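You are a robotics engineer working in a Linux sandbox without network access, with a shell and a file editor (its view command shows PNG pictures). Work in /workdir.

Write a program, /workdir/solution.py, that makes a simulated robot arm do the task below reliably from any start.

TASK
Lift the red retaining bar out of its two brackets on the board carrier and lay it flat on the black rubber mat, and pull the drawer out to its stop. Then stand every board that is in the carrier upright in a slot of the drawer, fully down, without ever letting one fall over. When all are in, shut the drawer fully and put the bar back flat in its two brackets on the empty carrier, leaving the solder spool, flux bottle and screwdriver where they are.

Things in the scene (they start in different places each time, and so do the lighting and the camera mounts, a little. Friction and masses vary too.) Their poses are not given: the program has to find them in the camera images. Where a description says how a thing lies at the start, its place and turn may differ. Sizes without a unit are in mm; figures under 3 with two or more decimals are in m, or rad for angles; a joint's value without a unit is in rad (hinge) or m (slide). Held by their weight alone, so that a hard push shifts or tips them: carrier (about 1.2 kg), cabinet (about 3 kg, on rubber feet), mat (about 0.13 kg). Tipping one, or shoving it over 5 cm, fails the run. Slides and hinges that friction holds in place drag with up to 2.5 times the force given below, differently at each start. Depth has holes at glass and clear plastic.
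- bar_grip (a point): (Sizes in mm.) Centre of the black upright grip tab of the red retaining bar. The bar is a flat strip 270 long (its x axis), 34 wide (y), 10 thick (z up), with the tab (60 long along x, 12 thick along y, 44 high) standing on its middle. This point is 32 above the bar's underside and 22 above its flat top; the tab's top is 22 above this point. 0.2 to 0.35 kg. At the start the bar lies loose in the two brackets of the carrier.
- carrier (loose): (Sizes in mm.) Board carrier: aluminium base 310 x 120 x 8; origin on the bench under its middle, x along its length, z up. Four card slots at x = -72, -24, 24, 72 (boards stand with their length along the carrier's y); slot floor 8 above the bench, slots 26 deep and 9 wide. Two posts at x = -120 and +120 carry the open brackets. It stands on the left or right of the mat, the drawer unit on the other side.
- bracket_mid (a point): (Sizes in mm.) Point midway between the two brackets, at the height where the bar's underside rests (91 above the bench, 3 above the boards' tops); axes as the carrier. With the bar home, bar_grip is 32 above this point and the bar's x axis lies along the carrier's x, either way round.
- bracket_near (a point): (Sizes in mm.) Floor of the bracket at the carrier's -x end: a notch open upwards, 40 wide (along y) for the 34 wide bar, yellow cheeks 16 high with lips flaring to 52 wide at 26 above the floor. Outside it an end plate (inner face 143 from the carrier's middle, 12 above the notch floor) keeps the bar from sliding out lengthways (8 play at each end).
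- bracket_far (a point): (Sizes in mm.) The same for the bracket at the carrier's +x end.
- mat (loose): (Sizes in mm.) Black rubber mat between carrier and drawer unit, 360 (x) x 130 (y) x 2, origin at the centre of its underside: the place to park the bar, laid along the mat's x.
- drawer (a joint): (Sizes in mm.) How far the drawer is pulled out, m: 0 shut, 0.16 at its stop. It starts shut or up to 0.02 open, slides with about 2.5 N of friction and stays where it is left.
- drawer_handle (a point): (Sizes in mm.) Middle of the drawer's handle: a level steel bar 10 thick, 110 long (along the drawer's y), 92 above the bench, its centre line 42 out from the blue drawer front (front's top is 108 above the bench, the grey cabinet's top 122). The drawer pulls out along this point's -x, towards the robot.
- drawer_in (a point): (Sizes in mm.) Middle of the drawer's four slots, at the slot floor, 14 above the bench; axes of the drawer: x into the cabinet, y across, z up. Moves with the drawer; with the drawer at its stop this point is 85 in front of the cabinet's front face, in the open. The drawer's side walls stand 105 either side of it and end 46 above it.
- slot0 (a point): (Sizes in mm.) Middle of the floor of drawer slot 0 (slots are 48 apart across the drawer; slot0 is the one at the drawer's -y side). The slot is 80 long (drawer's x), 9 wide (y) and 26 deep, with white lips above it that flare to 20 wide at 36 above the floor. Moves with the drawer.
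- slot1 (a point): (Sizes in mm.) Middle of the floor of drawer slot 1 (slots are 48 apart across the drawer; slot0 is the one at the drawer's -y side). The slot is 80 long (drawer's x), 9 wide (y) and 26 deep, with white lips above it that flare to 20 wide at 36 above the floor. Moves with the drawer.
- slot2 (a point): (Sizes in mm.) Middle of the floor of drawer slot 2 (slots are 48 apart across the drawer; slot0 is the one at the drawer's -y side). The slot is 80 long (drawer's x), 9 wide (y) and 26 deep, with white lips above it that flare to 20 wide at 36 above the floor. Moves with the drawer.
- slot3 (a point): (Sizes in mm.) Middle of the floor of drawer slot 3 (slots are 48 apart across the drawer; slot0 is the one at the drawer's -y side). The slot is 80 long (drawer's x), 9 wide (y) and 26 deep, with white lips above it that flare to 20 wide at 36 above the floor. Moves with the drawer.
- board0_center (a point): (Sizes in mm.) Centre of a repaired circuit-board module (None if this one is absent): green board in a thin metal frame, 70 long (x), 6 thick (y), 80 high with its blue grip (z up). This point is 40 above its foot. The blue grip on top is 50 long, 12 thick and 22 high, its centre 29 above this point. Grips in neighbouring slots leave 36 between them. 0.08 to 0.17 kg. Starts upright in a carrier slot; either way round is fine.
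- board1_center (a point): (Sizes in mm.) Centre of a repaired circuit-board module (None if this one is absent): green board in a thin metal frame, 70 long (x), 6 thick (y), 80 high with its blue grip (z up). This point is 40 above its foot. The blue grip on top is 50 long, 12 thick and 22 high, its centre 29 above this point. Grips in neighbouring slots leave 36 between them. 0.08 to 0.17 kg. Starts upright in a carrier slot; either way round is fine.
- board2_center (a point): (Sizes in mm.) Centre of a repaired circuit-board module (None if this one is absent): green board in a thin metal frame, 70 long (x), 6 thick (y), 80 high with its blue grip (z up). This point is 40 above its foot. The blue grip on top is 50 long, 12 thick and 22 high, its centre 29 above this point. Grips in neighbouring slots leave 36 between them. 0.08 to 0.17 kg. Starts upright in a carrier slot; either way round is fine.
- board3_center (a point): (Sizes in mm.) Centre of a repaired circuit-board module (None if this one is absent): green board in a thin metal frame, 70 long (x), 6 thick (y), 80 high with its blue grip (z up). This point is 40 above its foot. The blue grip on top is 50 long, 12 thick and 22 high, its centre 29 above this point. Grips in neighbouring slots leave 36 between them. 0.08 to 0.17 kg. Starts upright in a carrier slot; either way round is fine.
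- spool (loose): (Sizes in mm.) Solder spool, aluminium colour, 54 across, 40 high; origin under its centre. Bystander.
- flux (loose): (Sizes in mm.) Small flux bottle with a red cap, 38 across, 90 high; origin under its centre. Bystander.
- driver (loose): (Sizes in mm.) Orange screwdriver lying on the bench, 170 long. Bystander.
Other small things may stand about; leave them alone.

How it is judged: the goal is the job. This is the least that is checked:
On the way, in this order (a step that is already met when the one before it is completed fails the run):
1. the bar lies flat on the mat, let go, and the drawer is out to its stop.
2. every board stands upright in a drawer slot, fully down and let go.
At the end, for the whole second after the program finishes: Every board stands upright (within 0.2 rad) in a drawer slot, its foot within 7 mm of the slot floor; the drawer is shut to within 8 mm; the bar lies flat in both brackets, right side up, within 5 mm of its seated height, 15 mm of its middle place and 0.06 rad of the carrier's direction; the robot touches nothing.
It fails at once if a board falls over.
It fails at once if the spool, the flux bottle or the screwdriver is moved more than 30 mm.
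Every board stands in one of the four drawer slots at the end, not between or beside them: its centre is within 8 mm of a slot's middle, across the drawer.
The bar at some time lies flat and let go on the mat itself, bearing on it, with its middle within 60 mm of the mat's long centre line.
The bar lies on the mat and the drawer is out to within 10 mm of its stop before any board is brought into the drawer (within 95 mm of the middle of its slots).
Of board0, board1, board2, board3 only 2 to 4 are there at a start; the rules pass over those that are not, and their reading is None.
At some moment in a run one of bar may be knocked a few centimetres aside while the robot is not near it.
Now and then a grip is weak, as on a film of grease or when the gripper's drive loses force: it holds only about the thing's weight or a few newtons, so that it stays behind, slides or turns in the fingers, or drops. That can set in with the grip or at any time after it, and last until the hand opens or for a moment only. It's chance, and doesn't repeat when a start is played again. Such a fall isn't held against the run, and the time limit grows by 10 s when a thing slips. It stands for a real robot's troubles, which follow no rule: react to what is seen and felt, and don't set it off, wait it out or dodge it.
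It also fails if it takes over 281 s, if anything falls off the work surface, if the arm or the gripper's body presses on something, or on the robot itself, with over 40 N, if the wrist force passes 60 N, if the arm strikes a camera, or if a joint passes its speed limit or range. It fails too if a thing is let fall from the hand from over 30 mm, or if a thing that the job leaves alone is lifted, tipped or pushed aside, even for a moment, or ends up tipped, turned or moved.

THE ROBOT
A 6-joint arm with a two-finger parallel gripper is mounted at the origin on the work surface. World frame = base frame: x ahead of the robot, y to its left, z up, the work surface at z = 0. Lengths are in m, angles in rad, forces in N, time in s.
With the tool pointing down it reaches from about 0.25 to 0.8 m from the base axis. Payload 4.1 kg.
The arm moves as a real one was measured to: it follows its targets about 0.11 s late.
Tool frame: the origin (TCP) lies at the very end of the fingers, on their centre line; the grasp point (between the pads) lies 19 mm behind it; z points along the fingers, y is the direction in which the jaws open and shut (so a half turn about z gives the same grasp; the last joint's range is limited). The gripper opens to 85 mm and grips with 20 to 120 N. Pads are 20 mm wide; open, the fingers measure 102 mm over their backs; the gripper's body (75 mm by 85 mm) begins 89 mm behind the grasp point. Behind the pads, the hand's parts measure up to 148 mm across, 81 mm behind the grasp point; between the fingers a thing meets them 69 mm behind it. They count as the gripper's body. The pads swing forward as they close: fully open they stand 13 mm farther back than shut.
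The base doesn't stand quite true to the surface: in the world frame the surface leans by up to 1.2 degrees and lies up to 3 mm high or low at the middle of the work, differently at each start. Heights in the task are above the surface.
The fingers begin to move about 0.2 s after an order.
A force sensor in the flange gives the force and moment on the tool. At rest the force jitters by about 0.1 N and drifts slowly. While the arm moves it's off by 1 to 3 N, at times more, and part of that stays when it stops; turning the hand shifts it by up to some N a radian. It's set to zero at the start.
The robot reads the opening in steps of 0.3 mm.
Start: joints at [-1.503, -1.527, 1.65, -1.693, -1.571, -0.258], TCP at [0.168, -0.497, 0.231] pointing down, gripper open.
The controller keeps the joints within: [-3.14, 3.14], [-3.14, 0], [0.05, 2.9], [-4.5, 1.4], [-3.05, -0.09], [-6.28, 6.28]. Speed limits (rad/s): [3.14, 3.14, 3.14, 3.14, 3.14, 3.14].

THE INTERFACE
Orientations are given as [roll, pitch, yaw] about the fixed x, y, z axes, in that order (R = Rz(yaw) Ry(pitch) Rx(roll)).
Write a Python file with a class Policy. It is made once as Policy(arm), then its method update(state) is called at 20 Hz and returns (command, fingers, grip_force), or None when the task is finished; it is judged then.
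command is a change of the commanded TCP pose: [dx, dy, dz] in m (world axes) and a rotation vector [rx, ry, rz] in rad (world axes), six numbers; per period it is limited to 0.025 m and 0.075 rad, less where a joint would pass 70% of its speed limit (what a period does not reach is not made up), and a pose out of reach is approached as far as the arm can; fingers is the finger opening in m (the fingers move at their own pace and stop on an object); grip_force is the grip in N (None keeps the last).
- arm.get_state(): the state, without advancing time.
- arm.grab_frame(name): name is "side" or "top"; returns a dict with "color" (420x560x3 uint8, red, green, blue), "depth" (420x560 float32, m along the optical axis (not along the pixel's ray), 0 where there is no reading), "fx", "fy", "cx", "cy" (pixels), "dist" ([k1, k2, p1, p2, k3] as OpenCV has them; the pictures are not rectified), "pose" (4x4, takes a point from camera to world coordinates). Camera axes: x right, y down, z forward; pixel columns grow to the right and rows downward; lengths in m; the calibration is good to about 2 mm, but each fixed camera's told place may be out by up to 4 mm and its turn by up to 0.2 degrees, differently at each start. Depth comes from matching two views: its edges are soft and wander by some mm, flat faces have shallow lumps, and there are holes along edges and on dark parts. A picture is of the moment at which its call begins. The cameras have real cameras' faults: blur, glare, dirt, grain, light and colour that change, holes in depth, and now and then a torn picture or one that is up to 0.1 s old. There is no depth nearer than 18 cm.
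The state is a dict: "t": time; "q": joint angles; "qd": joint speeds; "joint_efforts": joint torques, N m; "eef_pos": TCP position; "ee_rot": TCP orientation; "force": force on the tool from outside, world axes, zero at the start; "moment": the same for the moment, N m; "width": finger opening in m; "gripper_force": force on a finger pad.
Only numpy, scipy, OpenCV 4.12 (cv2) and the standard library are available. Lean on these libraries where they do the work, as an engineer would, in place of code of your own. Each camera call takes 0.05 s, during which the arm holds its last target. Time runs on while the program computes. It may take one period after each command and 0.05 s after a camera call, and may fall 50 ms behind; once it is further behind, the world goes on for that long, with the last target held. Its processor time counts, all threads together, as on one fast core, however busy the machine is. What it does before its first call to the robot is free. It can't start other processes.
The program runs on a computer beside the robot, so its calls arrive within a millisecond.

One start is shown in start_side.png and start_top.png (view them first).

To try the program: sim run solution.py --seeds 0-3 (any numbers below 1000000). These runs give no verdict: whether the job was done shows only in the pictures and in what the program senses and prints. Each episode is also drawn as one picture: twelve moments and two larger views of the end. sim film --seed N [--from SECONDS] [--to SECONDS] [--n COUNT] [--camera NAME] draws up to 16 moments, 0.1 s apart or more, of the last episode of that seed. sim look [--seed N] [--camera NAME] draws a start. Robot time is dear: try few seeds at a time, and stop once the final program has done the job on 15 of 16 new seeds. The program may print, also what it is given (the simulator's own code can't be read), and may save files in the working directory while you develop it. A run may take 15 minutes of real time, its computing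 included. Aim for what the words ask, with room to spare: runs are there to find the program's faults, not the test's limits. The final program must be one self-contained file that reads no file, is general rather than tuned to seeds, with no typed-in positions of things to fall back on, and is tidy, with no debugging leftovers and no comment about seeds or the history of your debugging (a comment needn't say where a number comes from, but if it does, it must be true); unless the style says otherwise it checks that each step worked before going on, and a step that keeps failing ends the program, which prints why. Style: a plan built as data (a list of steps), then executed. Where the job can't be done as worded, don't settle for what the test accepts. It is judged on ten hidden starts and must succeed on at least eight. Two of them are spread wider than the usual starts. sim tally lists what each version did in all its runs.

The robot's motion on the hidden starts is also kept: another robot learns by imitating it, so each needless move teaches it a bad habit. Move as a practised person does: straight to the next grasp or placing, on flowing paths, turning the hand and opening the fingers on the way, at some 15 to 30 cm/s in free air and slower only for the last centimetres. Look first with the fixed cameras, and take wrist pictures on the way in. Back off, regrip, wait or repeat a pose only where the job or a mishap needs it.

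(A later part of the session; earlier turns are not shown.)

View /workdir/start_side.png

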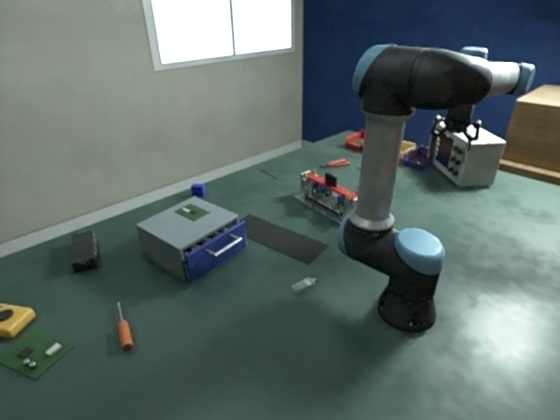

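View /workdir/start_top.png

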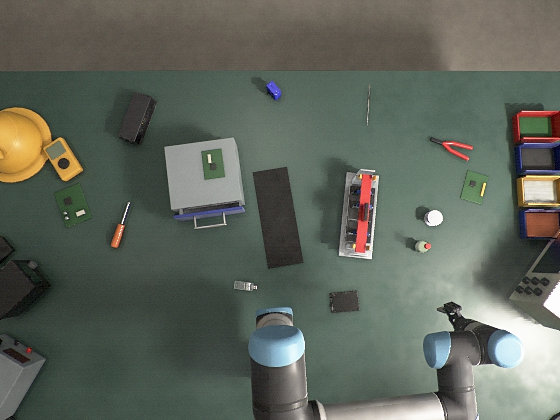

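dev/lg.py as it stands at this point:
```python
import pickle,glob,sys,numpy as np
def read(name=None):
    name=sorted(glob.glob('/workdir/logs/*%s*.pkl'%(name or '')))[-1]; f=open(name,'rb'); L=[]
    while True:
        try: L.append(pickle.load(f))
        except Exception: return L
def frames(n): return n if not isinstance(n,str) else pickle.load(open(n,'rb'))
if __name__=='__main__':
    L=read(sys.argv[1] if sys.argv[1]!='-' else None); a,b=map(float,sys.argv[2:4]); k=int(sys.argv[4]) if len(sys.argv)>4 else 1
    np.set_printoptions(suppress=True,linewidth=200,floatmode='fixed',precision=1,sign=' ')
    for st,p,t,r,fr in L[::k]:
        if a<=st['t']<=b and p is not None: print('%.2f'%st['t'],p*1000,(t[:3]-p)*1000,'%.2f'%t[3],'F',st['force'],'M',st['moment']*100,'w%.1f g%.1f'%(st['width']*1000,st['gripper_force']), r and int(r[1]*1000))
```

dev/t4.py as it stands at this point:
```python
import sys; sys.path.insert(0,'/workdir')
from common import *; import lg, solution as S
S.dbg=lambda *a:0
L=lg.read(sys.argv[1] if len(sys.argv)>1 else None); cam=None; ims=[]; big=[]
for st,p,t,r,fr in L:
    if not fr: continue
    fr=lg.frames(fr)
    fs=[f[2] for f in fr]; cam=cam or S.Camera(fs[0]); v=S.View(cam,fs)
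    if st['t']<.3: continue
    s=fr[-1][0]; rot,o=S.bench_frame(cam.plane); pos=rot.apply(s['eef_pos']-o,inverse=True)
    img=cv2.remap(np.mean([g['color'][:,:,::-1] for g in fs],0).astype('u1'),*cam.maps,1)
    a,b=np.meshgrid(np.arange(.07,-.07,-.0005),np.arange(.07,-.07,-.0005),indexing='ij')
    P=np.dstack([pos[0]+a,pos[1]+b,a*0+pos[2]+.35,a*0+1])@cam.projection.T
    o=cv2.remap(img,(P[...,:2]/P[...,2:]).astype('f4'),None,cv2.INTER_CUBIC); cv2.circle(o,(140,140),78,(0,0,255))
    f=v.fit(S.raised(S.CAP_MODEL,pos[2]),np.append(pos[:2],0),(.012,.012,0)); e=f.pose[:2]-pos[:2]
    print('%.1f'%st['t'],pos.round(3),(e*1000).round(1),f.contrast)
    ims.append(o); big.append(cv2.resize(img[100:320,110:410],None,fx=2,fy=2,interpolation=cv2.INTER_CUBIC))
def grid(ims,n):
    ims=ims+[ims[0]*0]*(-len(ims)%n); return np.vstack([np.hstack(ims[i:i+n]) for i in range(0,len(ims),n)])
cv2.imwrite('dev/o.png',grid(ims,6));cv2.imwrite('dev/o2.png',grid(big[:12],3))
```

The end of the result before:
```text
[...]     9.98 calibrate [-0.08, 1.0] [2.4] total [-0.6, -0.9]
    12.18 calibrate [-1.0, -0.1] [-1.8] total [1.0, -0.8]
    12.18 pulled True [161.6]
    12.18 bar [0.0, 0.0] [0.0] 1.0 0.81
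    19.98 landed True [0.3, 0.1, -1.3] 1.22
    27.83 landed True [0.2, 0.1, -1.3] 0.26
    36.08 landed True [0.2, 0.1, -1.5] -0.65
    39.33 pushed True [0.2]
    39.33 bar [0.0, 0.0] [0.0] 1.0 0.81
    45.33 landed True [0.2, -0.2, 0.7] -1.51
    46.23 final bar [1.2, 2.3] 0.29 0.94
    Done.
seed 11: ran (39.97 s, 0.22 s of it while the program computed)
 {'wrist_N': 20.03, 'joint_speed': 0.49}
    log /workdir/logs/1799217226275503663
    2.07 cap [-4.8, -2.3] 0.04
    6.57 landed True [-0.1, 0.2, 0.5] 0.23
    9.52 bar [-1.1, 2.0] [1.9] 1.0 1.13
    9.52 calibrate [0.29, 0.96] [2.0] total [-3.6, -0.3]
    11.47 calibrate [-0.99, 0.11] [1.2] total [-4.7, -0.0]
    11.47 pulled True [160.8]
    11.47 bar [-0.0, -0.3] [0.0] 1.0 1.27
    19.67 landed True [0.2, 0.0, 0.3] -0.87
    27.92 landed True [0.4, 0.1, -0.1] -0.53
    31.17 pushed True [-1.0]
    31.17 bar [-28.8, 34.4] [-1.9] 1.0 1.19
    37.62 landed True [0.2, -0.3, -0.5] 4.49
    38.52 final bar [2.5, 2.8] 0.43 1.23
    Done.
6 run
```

```bash
cd /workdir; sed -n '/^seed 8/,/^seed 9/p' dev/last.txt | grep -E 'drawer|cabinet' | head -40; python3 dev/lg.py 598599 31.2 34.6;  python3 dev/lg.py 231919 18.9 20.6; sim film --seed 8 --from 18.5 --to 40 --n 9 --camera top
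```

```bash
cd /workdir; sed -i 's/pos\[2\]+.35/pos[2]+.34/' dev/t4.py; python3 dev/t4.py 231919
```

View /workdir/dev/o.png

View /workdir/dev/o2.png

```text
    6.72 STEP open the drawer
    11.57 cabinet [-1.2, 0.5] [-3.0] 1.0
    11.57 drawer [-322.2, -1.7] [1.8, -0.2] [11.7] 0.75 0.34
    15.14 cabinet [0.0, 0.0] [0.0] 1.0
    15.14 drawer [-321.7, -0.7] [0.5, 1.0] [6.5] 1.0 0.35
    23.39 cabinet [0.0, 0.0] [3.0] 1.0
    23.39 drawer [-318.0, -0.0] [3.7, -0.3] [6.5] 1.0 0.31
    32.59 cabinet [0.0, 0.0] [-3.0] 1.0
    32.59 drawer [-315.5, -0.2] [2.5, 0.7] [5.2] 1.0 0.28
    'stow the board from carrier slot 2' did not work: the drawer is not out to its stop. Trying again.
    32.59 STEP open the drawer
    35.09 cabinet [0.0, 0.0] [0.0] 1.0
    35.09 drawer [-315.5, -0.7] [-0.0, -0.5] [7.8] 1.0 0.29
    38.97 cabinet [0.0, 0.0] [0.0] 1.0
    38.97 drawer [-316.1, -1.2] [0.2, -1.2] [13.0] 0.74 0.26
    'open the drawer' did not work: the bar is off the mat. Trying again.
    41.09 cabinet [0.0, 0.0] [0.0] 1.0
    41.09 drawer [-315.7, -0.7] [0.5, 0.5] [7.8] 1.0 0.28
    47.19 STEP open the drawer
    50.65 cabinet [0.0, 0.0] [0.0] 1.0
    50.65 drawer [-316.0, -1.2] [0.5, -1.2] [13.0] 0.74 0.26
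    'open the drawer' did not work: the drawer is not out to its stop. Trying again.
    50.65 STEP open the drawer
    52.80 cabinet [0.0, 0.0] [0.0] 1.0
    52.80 drawer [-316.0, -0.7] [-0.0, 0.5] [7.8] 1.0 0.29
    55.46 cabinet [0.0, 0.0] [0.0] 1.0
    55.46 drawer [-316.3, -0.7] [-0.0, -0.7] [7.8] 0.72 0.26
    59.01 cabinet [0.0, 0.0] [0.0] 1.0
    59.01 drawer [-316.3, -0.7] [-0.0, 0.0] [7.8] 1.0 0.29
    67.66 cabinet [0.0, 0.0] [0.0] 1.0
    67.66 drawer [-316.3, -0.5] [0.0, 0.2] [6.5] 1.0 0.25
    73.06 STEP shut the drawer
    76.06 cabinet [0.5, -0.5] [7.5] 0.83
    83.06 cabinet [0.0, 0.0] [0.0] 1.0
    83.06 drawer [-161.2, 1.8] [-0.0, 1.8] [0.0] 1.0 0.35
31.23 [ 569.4 -295.8   60.1] [ 0.1  0.1 -0.1] 1.53 F [-6.7 -5.8  3.2] M [-12.3  56.9 -28.9] w10.8 g22.6 0
31.27 [ 569.4 -295.8   60.1] [ 0.1  0.1  1.3] 1.53 F [-6.3 -5.7  2.8] M [-15.0  53.2 -28.7] w10.8 g22.5 0
31.32 [ 569.4 -295.8   60.1] [ 0.1  0.0  3.8] 1.53 F [-6.2 -6.0  1.4] M [-23.9  43.4 -29.2] w10.8 g22.4 0
31.38 [ 569.3 -295.7   60.5] [ 0.2 -0.1  8.2] 1.53 F [-5.3 -5.7 -0.1] M [-20.2  16.1 -27.3] w10.8 g22.2 0
31.43 [ 569.1 -295.6   61.7] [ 0.3 -0.1 11.9] 1.53 F [-6.0 -6.0 -2.1] M [-18.2  45.8 -29.4] w10.8 g22.2 0
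31.48 [ 569.1 -295.6   64.4] [ 0.4 -0.2  9.2] 1.53 F [-6.6 -6.4 -0.8] M [-18.6  53.2 -29.0] w11.8 g4.9 0
31.52 [ 569.2 -295.6   68.3] [ 0.3 -0.1  5.3] 1.53 F [-7.1 -7.1  0.3] M [-18.0  59.9 -31.1] w11.8 g4.5 0
31.57 [ 569.4 -295.8   71.4] [ 0.0  0.1  2.2] 1.53 F [-6.2 -6.4 -0.3] M [-15.8  55.3 -29.3] w11.8 g4.7 0
31.62 [ 569.4 -295.8   72.8] [ 0.0  0.1  0.8] 1.53 F [-6.0 -6.1 -0.4] M [-15.9  49.3 -26.2] w11.6 g4.8 0
31.68 [ 569.4 -295.8   73.3] [ 0.1  0.1 -0.9] 1.53 F [-5.5 -5.9 -1.5] M [-17.4  55.5 -28.0] w10.0 g26.3 0
31.73 [ 569.3 -295.8   73.4] [ 0.1  0.0 -2.9] 1.53 F [-5.7 -6.1 -1.2] M [-18.7  46.1 -29.2] w10.0 g26.3 0
31.77 [ 569.4 -295.8   73.1] [ 0.0  0.0  0.0] 1.53 F [-6.6 -4.8  8.6] M [ 33.1  90.9 -29.7] w10.0 g27.3 0
31.82 [ 569.6 -295.9   72.9] [-0.3  0.1  0.2] 1.53 F [-10.5  -1.9  19.4] M [118.1 207.7 -30.3] w10.0 g28.3 34
31.88 [ 569.6 -296.0   73.1] [-0.2  0.2 -0.0] 1.53 F [-7.4 -4.7  6.2] M [ 26.1 105.7 -29.3] w10.0 g27.0 34
31.93 [ 569.4 -295.9   73.1] [-0.0  0.1 -0.1] 1.53 F [-6.7 -5.8  1.7] M [-16.5  66.3 -29.8] w10.0 g26.6 34
31.98 [ 569.4 -295.9   73.1] [ 0.0  0.1 -0.1] 1.53 F [-6.2 -6.1  0.7] M [-25.6  52.0 -28.8] w10.0 g26.5 34
32.02 [ 569.3 -295.9   73.2] [ 0.0  0.1 -0.1] 1.53 F [-6.0 -6.6  0.5] M [-30.1  46.6 -28.5] w10.0 g26.5 34
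32.08 [ 569.3 -295.8   73.1] [ 0.0  0.0 -0.0] 1.53 F [-5.1 -6.2 -0.0] M [-17.8  13.1 -28.1] w15.9 g0.0 34
32.12 [ 569.4 -295.8   73.0] [ 0.0  0.0  0.0] 1.53 F [-5.5 -6.0 -0.2] M [-18.7  15.4 -28.1] w23.4 g0.0 34
32.17 [ 569.4 -295.8   73.0] [ 0.0  0.0 -1.1] 1.53 F [-5.5 -6.0 -0.1] M [-19.3  13.9 -28.4] w30.8 g0.0 34
32.23 [ 569.4 -295.8   73.0] [ 0.0  0.0 -2.9] 1.53 F [-5.2 -6.2  0.3] M [-18.5  13.6 -28.5] w33.9 g0.0 34
32.27 [ 569.4 -295.8   72.7] [-0.0  0.1 -6.1] 1.53 F [-5.1 -6.3  0.0] M [-17.4  13.7 -27.1] w33.9 g0.0 34
32.33 [ 569.5 -295.8   71.6] [-0.0  0.1 -8.7] 1.53 F [-5.2 -6.3  1.6] M [-20.6  10.0 -27.8] w33.9 g0.0 34
32.38 [ 569.5 -295.9   69.5] [-0.1  0.1 -8.4] 1.53 F [-5.1 -6.2  1.5] M [-20.7   9.2 -27.6] w33.9 g0.0 34
32.42 [ 569.5 -295.8   66.6] [-0.0  0.1 -6.6] 1.53 F [-4.4 -6.1  0.9] M [-19.4   8.4 -25.7] w33.9 g0.0 34
32.48 [ 569.4 -295.7   63.8] [ 0.0  0.0 -3.8] 1.53 F [-4.5 -5.9 -0.1] M [-19.8   9.9 -26.6] w33.9 g0.0 0
32.52 [ 569.4 -295.7   60.0] [ 0.0 -0.0 -0.0] 1.53 F [-4.3 -5.6  0.1] M [-20.8   9.5 -25.6] w33.9 g0.0 0
32.73 [ 569.4 -295.7   60.0] [ 0.0 -0.0 -0.0] 1.53 F [-4.6 -6.2  0.5] M [-21.9  10.1 -28.2] w28.0 g0.0 0
32.77 [ 569.4 -295.7   60.0] [ 0.0 -0.0  0.0] 1.53 F [-5.0 -6.1  0.7] M [-19.5   9.5 -26.2] w20.6 g0.0 0
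32.83 [ 569.4 -295.7   60.0] [ 0.0 -0.0  0.0] 1.53 F [-5.6 -5.5  1.7] M [-16.3  43.4 -28.4] w13.1 g0.6 0
32.88 [ 569.4 -295.8   60.1] [ 0.1  0.0 -0.1] 1.53 F [-6.1 -5.5  3.2] M [-10.7  64.2 -30.3] w10.8 g22.3 0
32.92 [ 569.3 -295.8   60.1] [ 0.1  0.1  1.3] 1.53 F [-6.4 -5.3  2.4] M [ -9.1  64.7 -28.1] w10.8 g22.2 0
32.98 [ 569.3 -295.8   60.1] [ 0.1  0.0  3.9] 1.53 F [-5.9 -6.0  0.8] M [-22.0  51.6 -28.0] w10.8 g22.0 0
33.02 [ 569.2 -295.7   60.4] [ 0.2 -0.1  8.2] 1.53 F [-6.2 -5.9 -1.3] M [-20.6  52.5 -30.4] w10.8 g21.9 0
33.08 [ 569.1 -295.6   61.7] [ 0.3 -0.1 11.9] 1.53 F [-5.1 -6.4 -1.7] M [-17.4  36.5 -28.6] w10.8 g21.9 0
33.12 [ 569.1 -295.6   64.5] [ 0.3 -0.2 14.1] 1.53 F [-5.5 -6.2 -1.9] M [-16.4  36.7 -27.4] w10.8 g21.9 0
33.17 [ 569.2 -295.6   68.4] [ 0.3 -0.2 15.1] 1.53 F [-6.2 -5.8 -2.2] M [-15.8  48.5 -28.4] w10.8 g21.9 0
33.23 [ 569.2 -295.6   73.1] [ 0.2 -0.1 15.8] 1.53 F [-6.0 -6.3 -0.9] M [-18.0  52.0 -29.4] w10.8 g21.9 0
33.27 [ 569.2 -295.7   77.9] [ 0.2 -0.1 17.9] 1.53 F [-5.9 -6.7 -1.0] M [-20.2  54.2 -31.1] w10.8 g21.9 0
33.33 [ 569.2 -295.7   83.0] [ 0.2 -0.1 21.7] 1.53 F [-5.5 -6.3 -1.9] M [-16.0  47.3 -27.3] w10.8 g21.9 0
33.38 [ 569.3 -295.7   88.8] [ 0.2 -0.1 25.9] 1.53 F [-5.3 -6.7 -1.3] M [-24.1  14.0 -28.0] w10.8 g21.9 0
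33.42 [ 569.3 -295.6   95.9] [ 0.1 -0.1 28.7] 1.53 F [-4.7 -6.3 -2.1] M [-18.2  11.3 -25.4] w10.8 g21.9 0
33.48 [ 569.3 -295.7  104.4] [ 0.1 -0.1 30.2] 1.53 F [-4.7 -5.3 -2.0] M [-16.3  12.6 -23.7] w10.8 g21.9 0
33.52 [ 569.4 -295.7  113.8] [ 0.0 -0.0 30.7] 1.53 F [-3.8 -6.6 -1.3] M [-20.0  11.8 -27.4] w10.8 g21.9 0
33.58 [ 569.5 -295.8  123.5] [-0.0  0.1 31.0] 1.53 F [-5.0 -5.5 -0.9] M [-16.2  11.1 -24.4] w10.8 g21.9 0
33.62 [ 569.5 -295.8  133.4] [-0.3  2.2 30.7] 1.54 F [-5.4 -5.9 -1.1] M [-19.1  12.1 -26.1] w10.8 g21.9 0
33.67 [ 569.5 -295.7  143.4] [-0.9  6.8 29.2] 1.54 F [-5.2 -6.4 -1.2] M [-22.6  12.9 -28.0] w10.8 g21.9 0
33.73 [ 569.4 -294.9  153.2] [-1.8 13.8 26.7] 1.55 F [-4.8 -6.8 -0.4] M [-31.0  10.6 -26.0] w10.8 g21.9 0
33.77 [ 569.1 -292.5  162.5] [-2.8 22.4 23.6] 1.56 F [-3.7 -6.9 -0.2] M [-42.8   8.5 -28.1] w10.8 g21.9 0
33.83 [ 568.5 -287.7  170.9] [-3.8 30.5 19.7] 1.57 F [-3.8 -8.1 -0.3] M [-44.7   9.5 -27.7] w10.8 g21.9 0
33.88 [ 567.6 -280.0  178.3] [-4.5 36.3 15.3] 1.59 F [-3.9 -8.4 -0.0] M [-42.7   9.6 -29.9] w10.8 g21.9 0
33.92 [ 566.4 -269.8  184.3] [-4.9 39.6 11.1] 1.62 F [-4.0 -7.6  0.6] M [-33.8   7.8 -28.7] w10.8 g21.9 0
33.98 [ 565.0 -257.7  189.1] [-5.2 41.1  7.4] 1.65 F [-4.3 -6.3  0.5] M [-26.5   8.7 -26.8] w10.8 g21.9 0
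34.02 [ 563.5 -244.8  192.4] [-5.3 41.7  4.5] 1.68 F [-4.3 -6.8 -0.5] M [-23.5  10.4 -28.3] w10.8 g21.9 0
34.08 [ 561.9 -231.4  194.6] [-5.4 41.9  2.4] 1.72 F [-3.9 -6.9  0.1] M [-22.6   9.5 -26.1] w10.8 g21.9 0
34.12 [ 560.3 -217.9  195.9] [-5.4 41.8  1.1] 1.76 F [-3.8 -5.6 -0.5] M [-18.4   8.4 -25.4] w10.8 g21.9 0
34.17 [ 558.6 -204.3  196.6] [-5.4 41.7  0.4] 1.80 F [-4.3 -7.7 -0.9] M [-23.7   7.5 -30.3] w10.8 g21.9 0
34.23 [ 557.0 -190.8  196.8] [-5.3 41.7  0.2] 1.84 F [-3.8 -7.5 -1.2] M [-17.3  10.1 -27.7] w10.8 g21.9 0
34.27 [ 555.3 -177.3  196.9] [-5.3 41.6  0.1] 1.88 F [-2.7 -7.2 -1.4] M [-22.2   6.9 -26.8] w10.8 g21.9 0
34.33 [ 553.7 -163.9  197.0] [-5.3 41.6  0.0] 1.92 F [-4.0 -7.0 -0.5] M [-21.2   6.2 -26.6] w10.8 g21.9 0
34.38 [ 552.0 -150.4  197.0] [-5.3 41.6  0.0] 1.96 F [-2.8 -7.0 -0.4] M [-21.8   4.6 -28.2] w10.8 g21.9 0
34.42 [ 550.4 -136.9  197.0] [-5.3 41.6  0.0] 2.00 F [-2.7 -6.5 -0.8] M [-19.8   6.7 -25.9] w10.8 g21.9 0
34.48 [ 548.8 -123.5  197.0] [-5.3 41.6  0.0] 2.04 F [-3.2 -6.8 -1.7] M [-22.0   8.0 -29.8] w10.8 g21.9 0
34.52 [ 547.1 -110.0  197.0] [-5.3 41.6  0.0] 2.08 F [-2.7 -6.5 -1.8] M [-21.5   7.4 -26.8] w10.8 g21.9 0
34.58 [545.5 -96.6 197.0] [-5.3 41.6  0.0] 2.12 F [-2.5 -7.0 -0.8] M [-23.8   7.0 -26.6] w10.8 g21.9 0
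18.94 [ 537.7  187.3  102.8] [ 0.2  0.0 -8.0] -0.04 F [ 6.0  0.7 -1.4] M [-1.0 -0.2 -7.9] w10.8 g22.1 0
18.99 [ 537.8  187.3  100.1] [ 0.1  0.0 -7.7] -0.04 F [ 5.6  0.4 -0.5] M [ 2.0  0.3 -6.5] w10.8 g22.1 0
19.04 [ 537.8  187.3   97.5] [ 0.1  0.1 -7.7] -0.04 F [ 5.5 -2.5  1.2] M [-94.8   6.2  -7.0] w10.8 g22.3 0
19.09 [ 538.0  186.8   95.1] [ 0.0  0.0  0.0] -0.04 F [ 4.9 -5.5  4.4] M [-216.3   14.8   -5.8] w10.8 g22.8 0
19.14 [ 538.2  186.4   93.1] [-0.3 -0.0  3.1] -0.04 F [ 5.2 -7.8  4.8] M [-288.8    2.5   -4.7] w10.8 g24.2 0
19.19 [ 538.0  186.1   93.0] [-0.1 -0.4  5.2] -0.04 F [ 6.1 -5.9  0.4] M [-255.3   -9.4   -4.8] w10.8 g23.3 0
19.24 [ 538.0  185.9   94.4] [-0.2 -1.1  5.7] -0.04 F [ 5.4 -2.9 -0.1] M [-157.1    5.4   -7.9] w10.8 g22.2 0
19.29 [ 537.9  185.9   96.1] [-0.1 -1.0  2.0] -0.04 F [ 6.1  0.6 -0.9] M [-7.7 -1.0 -5.9] w10.8 g22.1 0
19.34 [ 537.8  185.6   97.8] [-0.0 -0.7 -2.2] -0.04 F [ 6.1  0.7 -0.3] M [-1.9  0.5 -7.3] w10.8 g22.1 0
19.39 [ 538.0  185.2   98.5] [-0.2 -0.3 -5.2] -0.04 F [ 6.1  0.7 -0.0] M [-2.3 -3.9 -7.1] w10.8 g22.1 0
19.44 [ 537.9  185.0   97.5] [-0.1 -0.1 -6.7] -0.04 F [ 5.9  1.2 -0.4] M [-2.5 -1.3 -7.8] w10.8 g22.1 0
19.49 [ 537.8  184.9   95.6] [-0.1 -0.1 -7.2] -0.04 F [ 5.8  1.9 -0.9] M [-1.8 -1.5 -9.4] w10.8 g22.1 0
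19.54 [ 537.8  184.8   93.3] [ 0.0  0.1 -7.4] -0.04 F [ 6.9 -1.7  1.3] M [-85.5   7.1  -7.1] w10.8 g22.2 0
19.59 [ 538.0  184.5   91.2] [ 0.0  0.0  0.0] -0.04 F [ 2.7 -3.0  9.8] M [-156.2   63.5   -5.7] w10.8 g23.1 0
19.64 [ 538.3  184.5   89.7] [ 0.0  0.0  0.0] -0.04 F [ 0.9 -1.9 14.6] M [-125.2  107.6   -3.5] w10.8 g23.8 0
19.69 [ 538.2  184.3   89.6] [ 0.6  0.2  1.1] -0.04 F [ 5.9 -1.5  4.0] M [-99.7 -57.7  -4.5] w10.8 g22.7 0
19.74 [ 538.4  184.3   90.0] [ 1.3  0.4  2.5] -0.04 F [ 5.5 -1.1  1.2] M [-82.7 -28.5  -5.2] w10.8 g22.4 0
19.79 [ 538.5  184.2   90.3] [ 2.2  0.5  4.2] -0.04 F [ 5.5 -1.3 -0.7] M [-74.0 -14.5  -8.1] w10.8 g22.3 0
19.84 [ 538.9  184.3   91.0] [ 1.9  0.5  1.8] -0.04 F [ 4.6 -1.3 -2.0] M [-78.0  11.2  -4.6] w10.8 g22.1 0
19.89 [ 539.6  184.3   92.3] [ 1.2  0.4 -1.9] -0.04 F [ 4.1 -0.9 -0.4] M [-70.7   9.4  -2.7] w10.8 g22.2 0
19.94 [ 540.4  184.5   93.0] [ 0.4  0.3 -4.9] -0.04 F [ 5.1 -0.7 -0.2] M [-55.1  11.8  -2.6] w10.8 g22.2 0
19.99 [ 540.7  184.5   92.1] [ 0.1  0.3 -6.5] -0.04 F [ 5.2 -1.2 -0.2] M [-91.3  -7.6  -1.4] w10.8 g22.3 0
20.04 [ 540.8  184.3   90.3] [-0.0  0.4 -7.2] -0.04 F [ 4.1 -2.2  2.4] M [-111.4   33.3   -5.9] w10.8 g22.6 0
20.09 [ 541.2  184.4   88.8] [ 0.0  0.0  0.0] -0.04 F [-0.9 -2.9 21.5] M [-133.1  162.0   -4.4] w10.8 g24.4 0
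20.14 [ 541.4  184.4   87.2] [-0.2 -0.0  1.6] -0.04 F [ 1.7 -2.8 12.9] M [-129.3   80.3   -3.5] w10.8 g24.0 34
20.19 [ 541.1  184.1   88.5] [ 0.0  0.3  0.3] -0.04 F [ 6.9 -2.3  3.1] M [-98.7 -54.2  -4.6] w10.8 g22.9 34
20.39 [ 541.2  184.3   88.6] [ 0.0  0.1  1.5] -0.04 F [ 5.8 -0.5 -0.2] M [ 1.2 -4.1 -3.7] w16.7 g0.0 34
20.44 [ 541.2  184.3   88.8] [ 0.0  0.0  4.0] -0.04 F [ 5.4 -0.0 -0.7] M [-0.9 -2.9 -7.6] w24.2 g0.0 34
20.49 [ 541.1  184.3   89.3] [ 0.1  0.0  8.4] -0.04 F [ 5.2 -0.0 -0.5] M [-0.5 -2.7 -5.1] w31.6 g0.0 34
20.54 [ 541.0  184.3   90.7] [  0.1   0.0  13.9] -0.04 F [ 5.8  0.5 -1.2] M [-2.8 -2.3 -8.1] w33.9 g0.0 34
20.59 [ 541.0  184.3   93.6] [ 0.2 -0.2 19.8] -0.04 F [ 5.8  0.6 -1.9] M [-2.2 -3.4 -8.4] w33.9 g0.0 34
picture: /workdir/pics/part_0_8.png
```

```text
2.2 [ 0.48  -0.347  0.17 ] [-1.3 -8.3] 0.14322219292322794
6.5 [ 0.612 -0.048  0.025] [ 0.  -3.7] 0.24723796049753824
9.4 [0.571 0.265 0.078] [ 1.8 -3. ] 0.17518389225006104
11.6 [0.414 0.271 0.077] [ 2.3 -3. ] 0.17249268293380737
15.1 [ 0.412 -0.342  0.061] [-1.2 -3.7] 0.18317504723866782
20.2 [0.541 0.192 0.089] [ 0.  -4.2] 0.1614840825398763
23.4 [ 0.46  -0.338  0.061] [-1.2 -4.2] 0.1766970157623291
29.2 [0.54  0.238 0.087] [ 1.2 -3.5] 0.17424718538920084
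32.6 [ 0.508 -0.334  0.061] [ 0.  -4.2] 0.1340834895769755
35.1 [ 0.188 -0.226  0.2  ] [ 0.  -0.7] 0.20576284329096475
38.3 [0.421 0.272 0.078] [ 1.8 -3. ] 0.18360499540964761
39.0 [0.42  0.272 0.077] [ 1.8 -3.5] 0.187339186668396
41.1 [0.289 0.085 0.2  ] [-0.5 -2.5] 0.21021048227945963
47.0 [ 0.611 -0.048  0.025] [ 0.  -3.7] 0.2379115422566732
49.9 [0.42  0.272 0.078] [ 1.8 -2.5] 0.19030137856801352
50.6 [0.42  0.272 0.077] [ 1.8 -3. ] 0.1774186690648397
52.8 [0.288 0.082 0.2  ] [-0.5 -2.5] 0.20178437232971191
54.8 [0.42  0.267 0.078] [ 2.3 -3. ] 0.17900685469309488
55.5 [0.419 0.267 0.077] [ 1.8 -3. ] 0.17813662687937418
59.0 [ 0.507 -0.339  0.061] [ 0.  -3.7] 0.12279859185218811
64.1 [0.546 0.286 0.066] [ 1.3 -3. ] 0.18648413817087808
67.7 [ 0.555 -0.335  0.061] [-0.5 -5.3] 0.15160483121871948
72.9 [0.548 0.334 0.066] [ 2.3 -3.5] 0.19339632987976074
76.1 [0.559 0.261 0.08 ] [ 2.3 -3.7] 0.1653283635775248
83.1 [ 0.483 -0.342  0.184] [-1.2 -3. ] 0.14144127567609152
```

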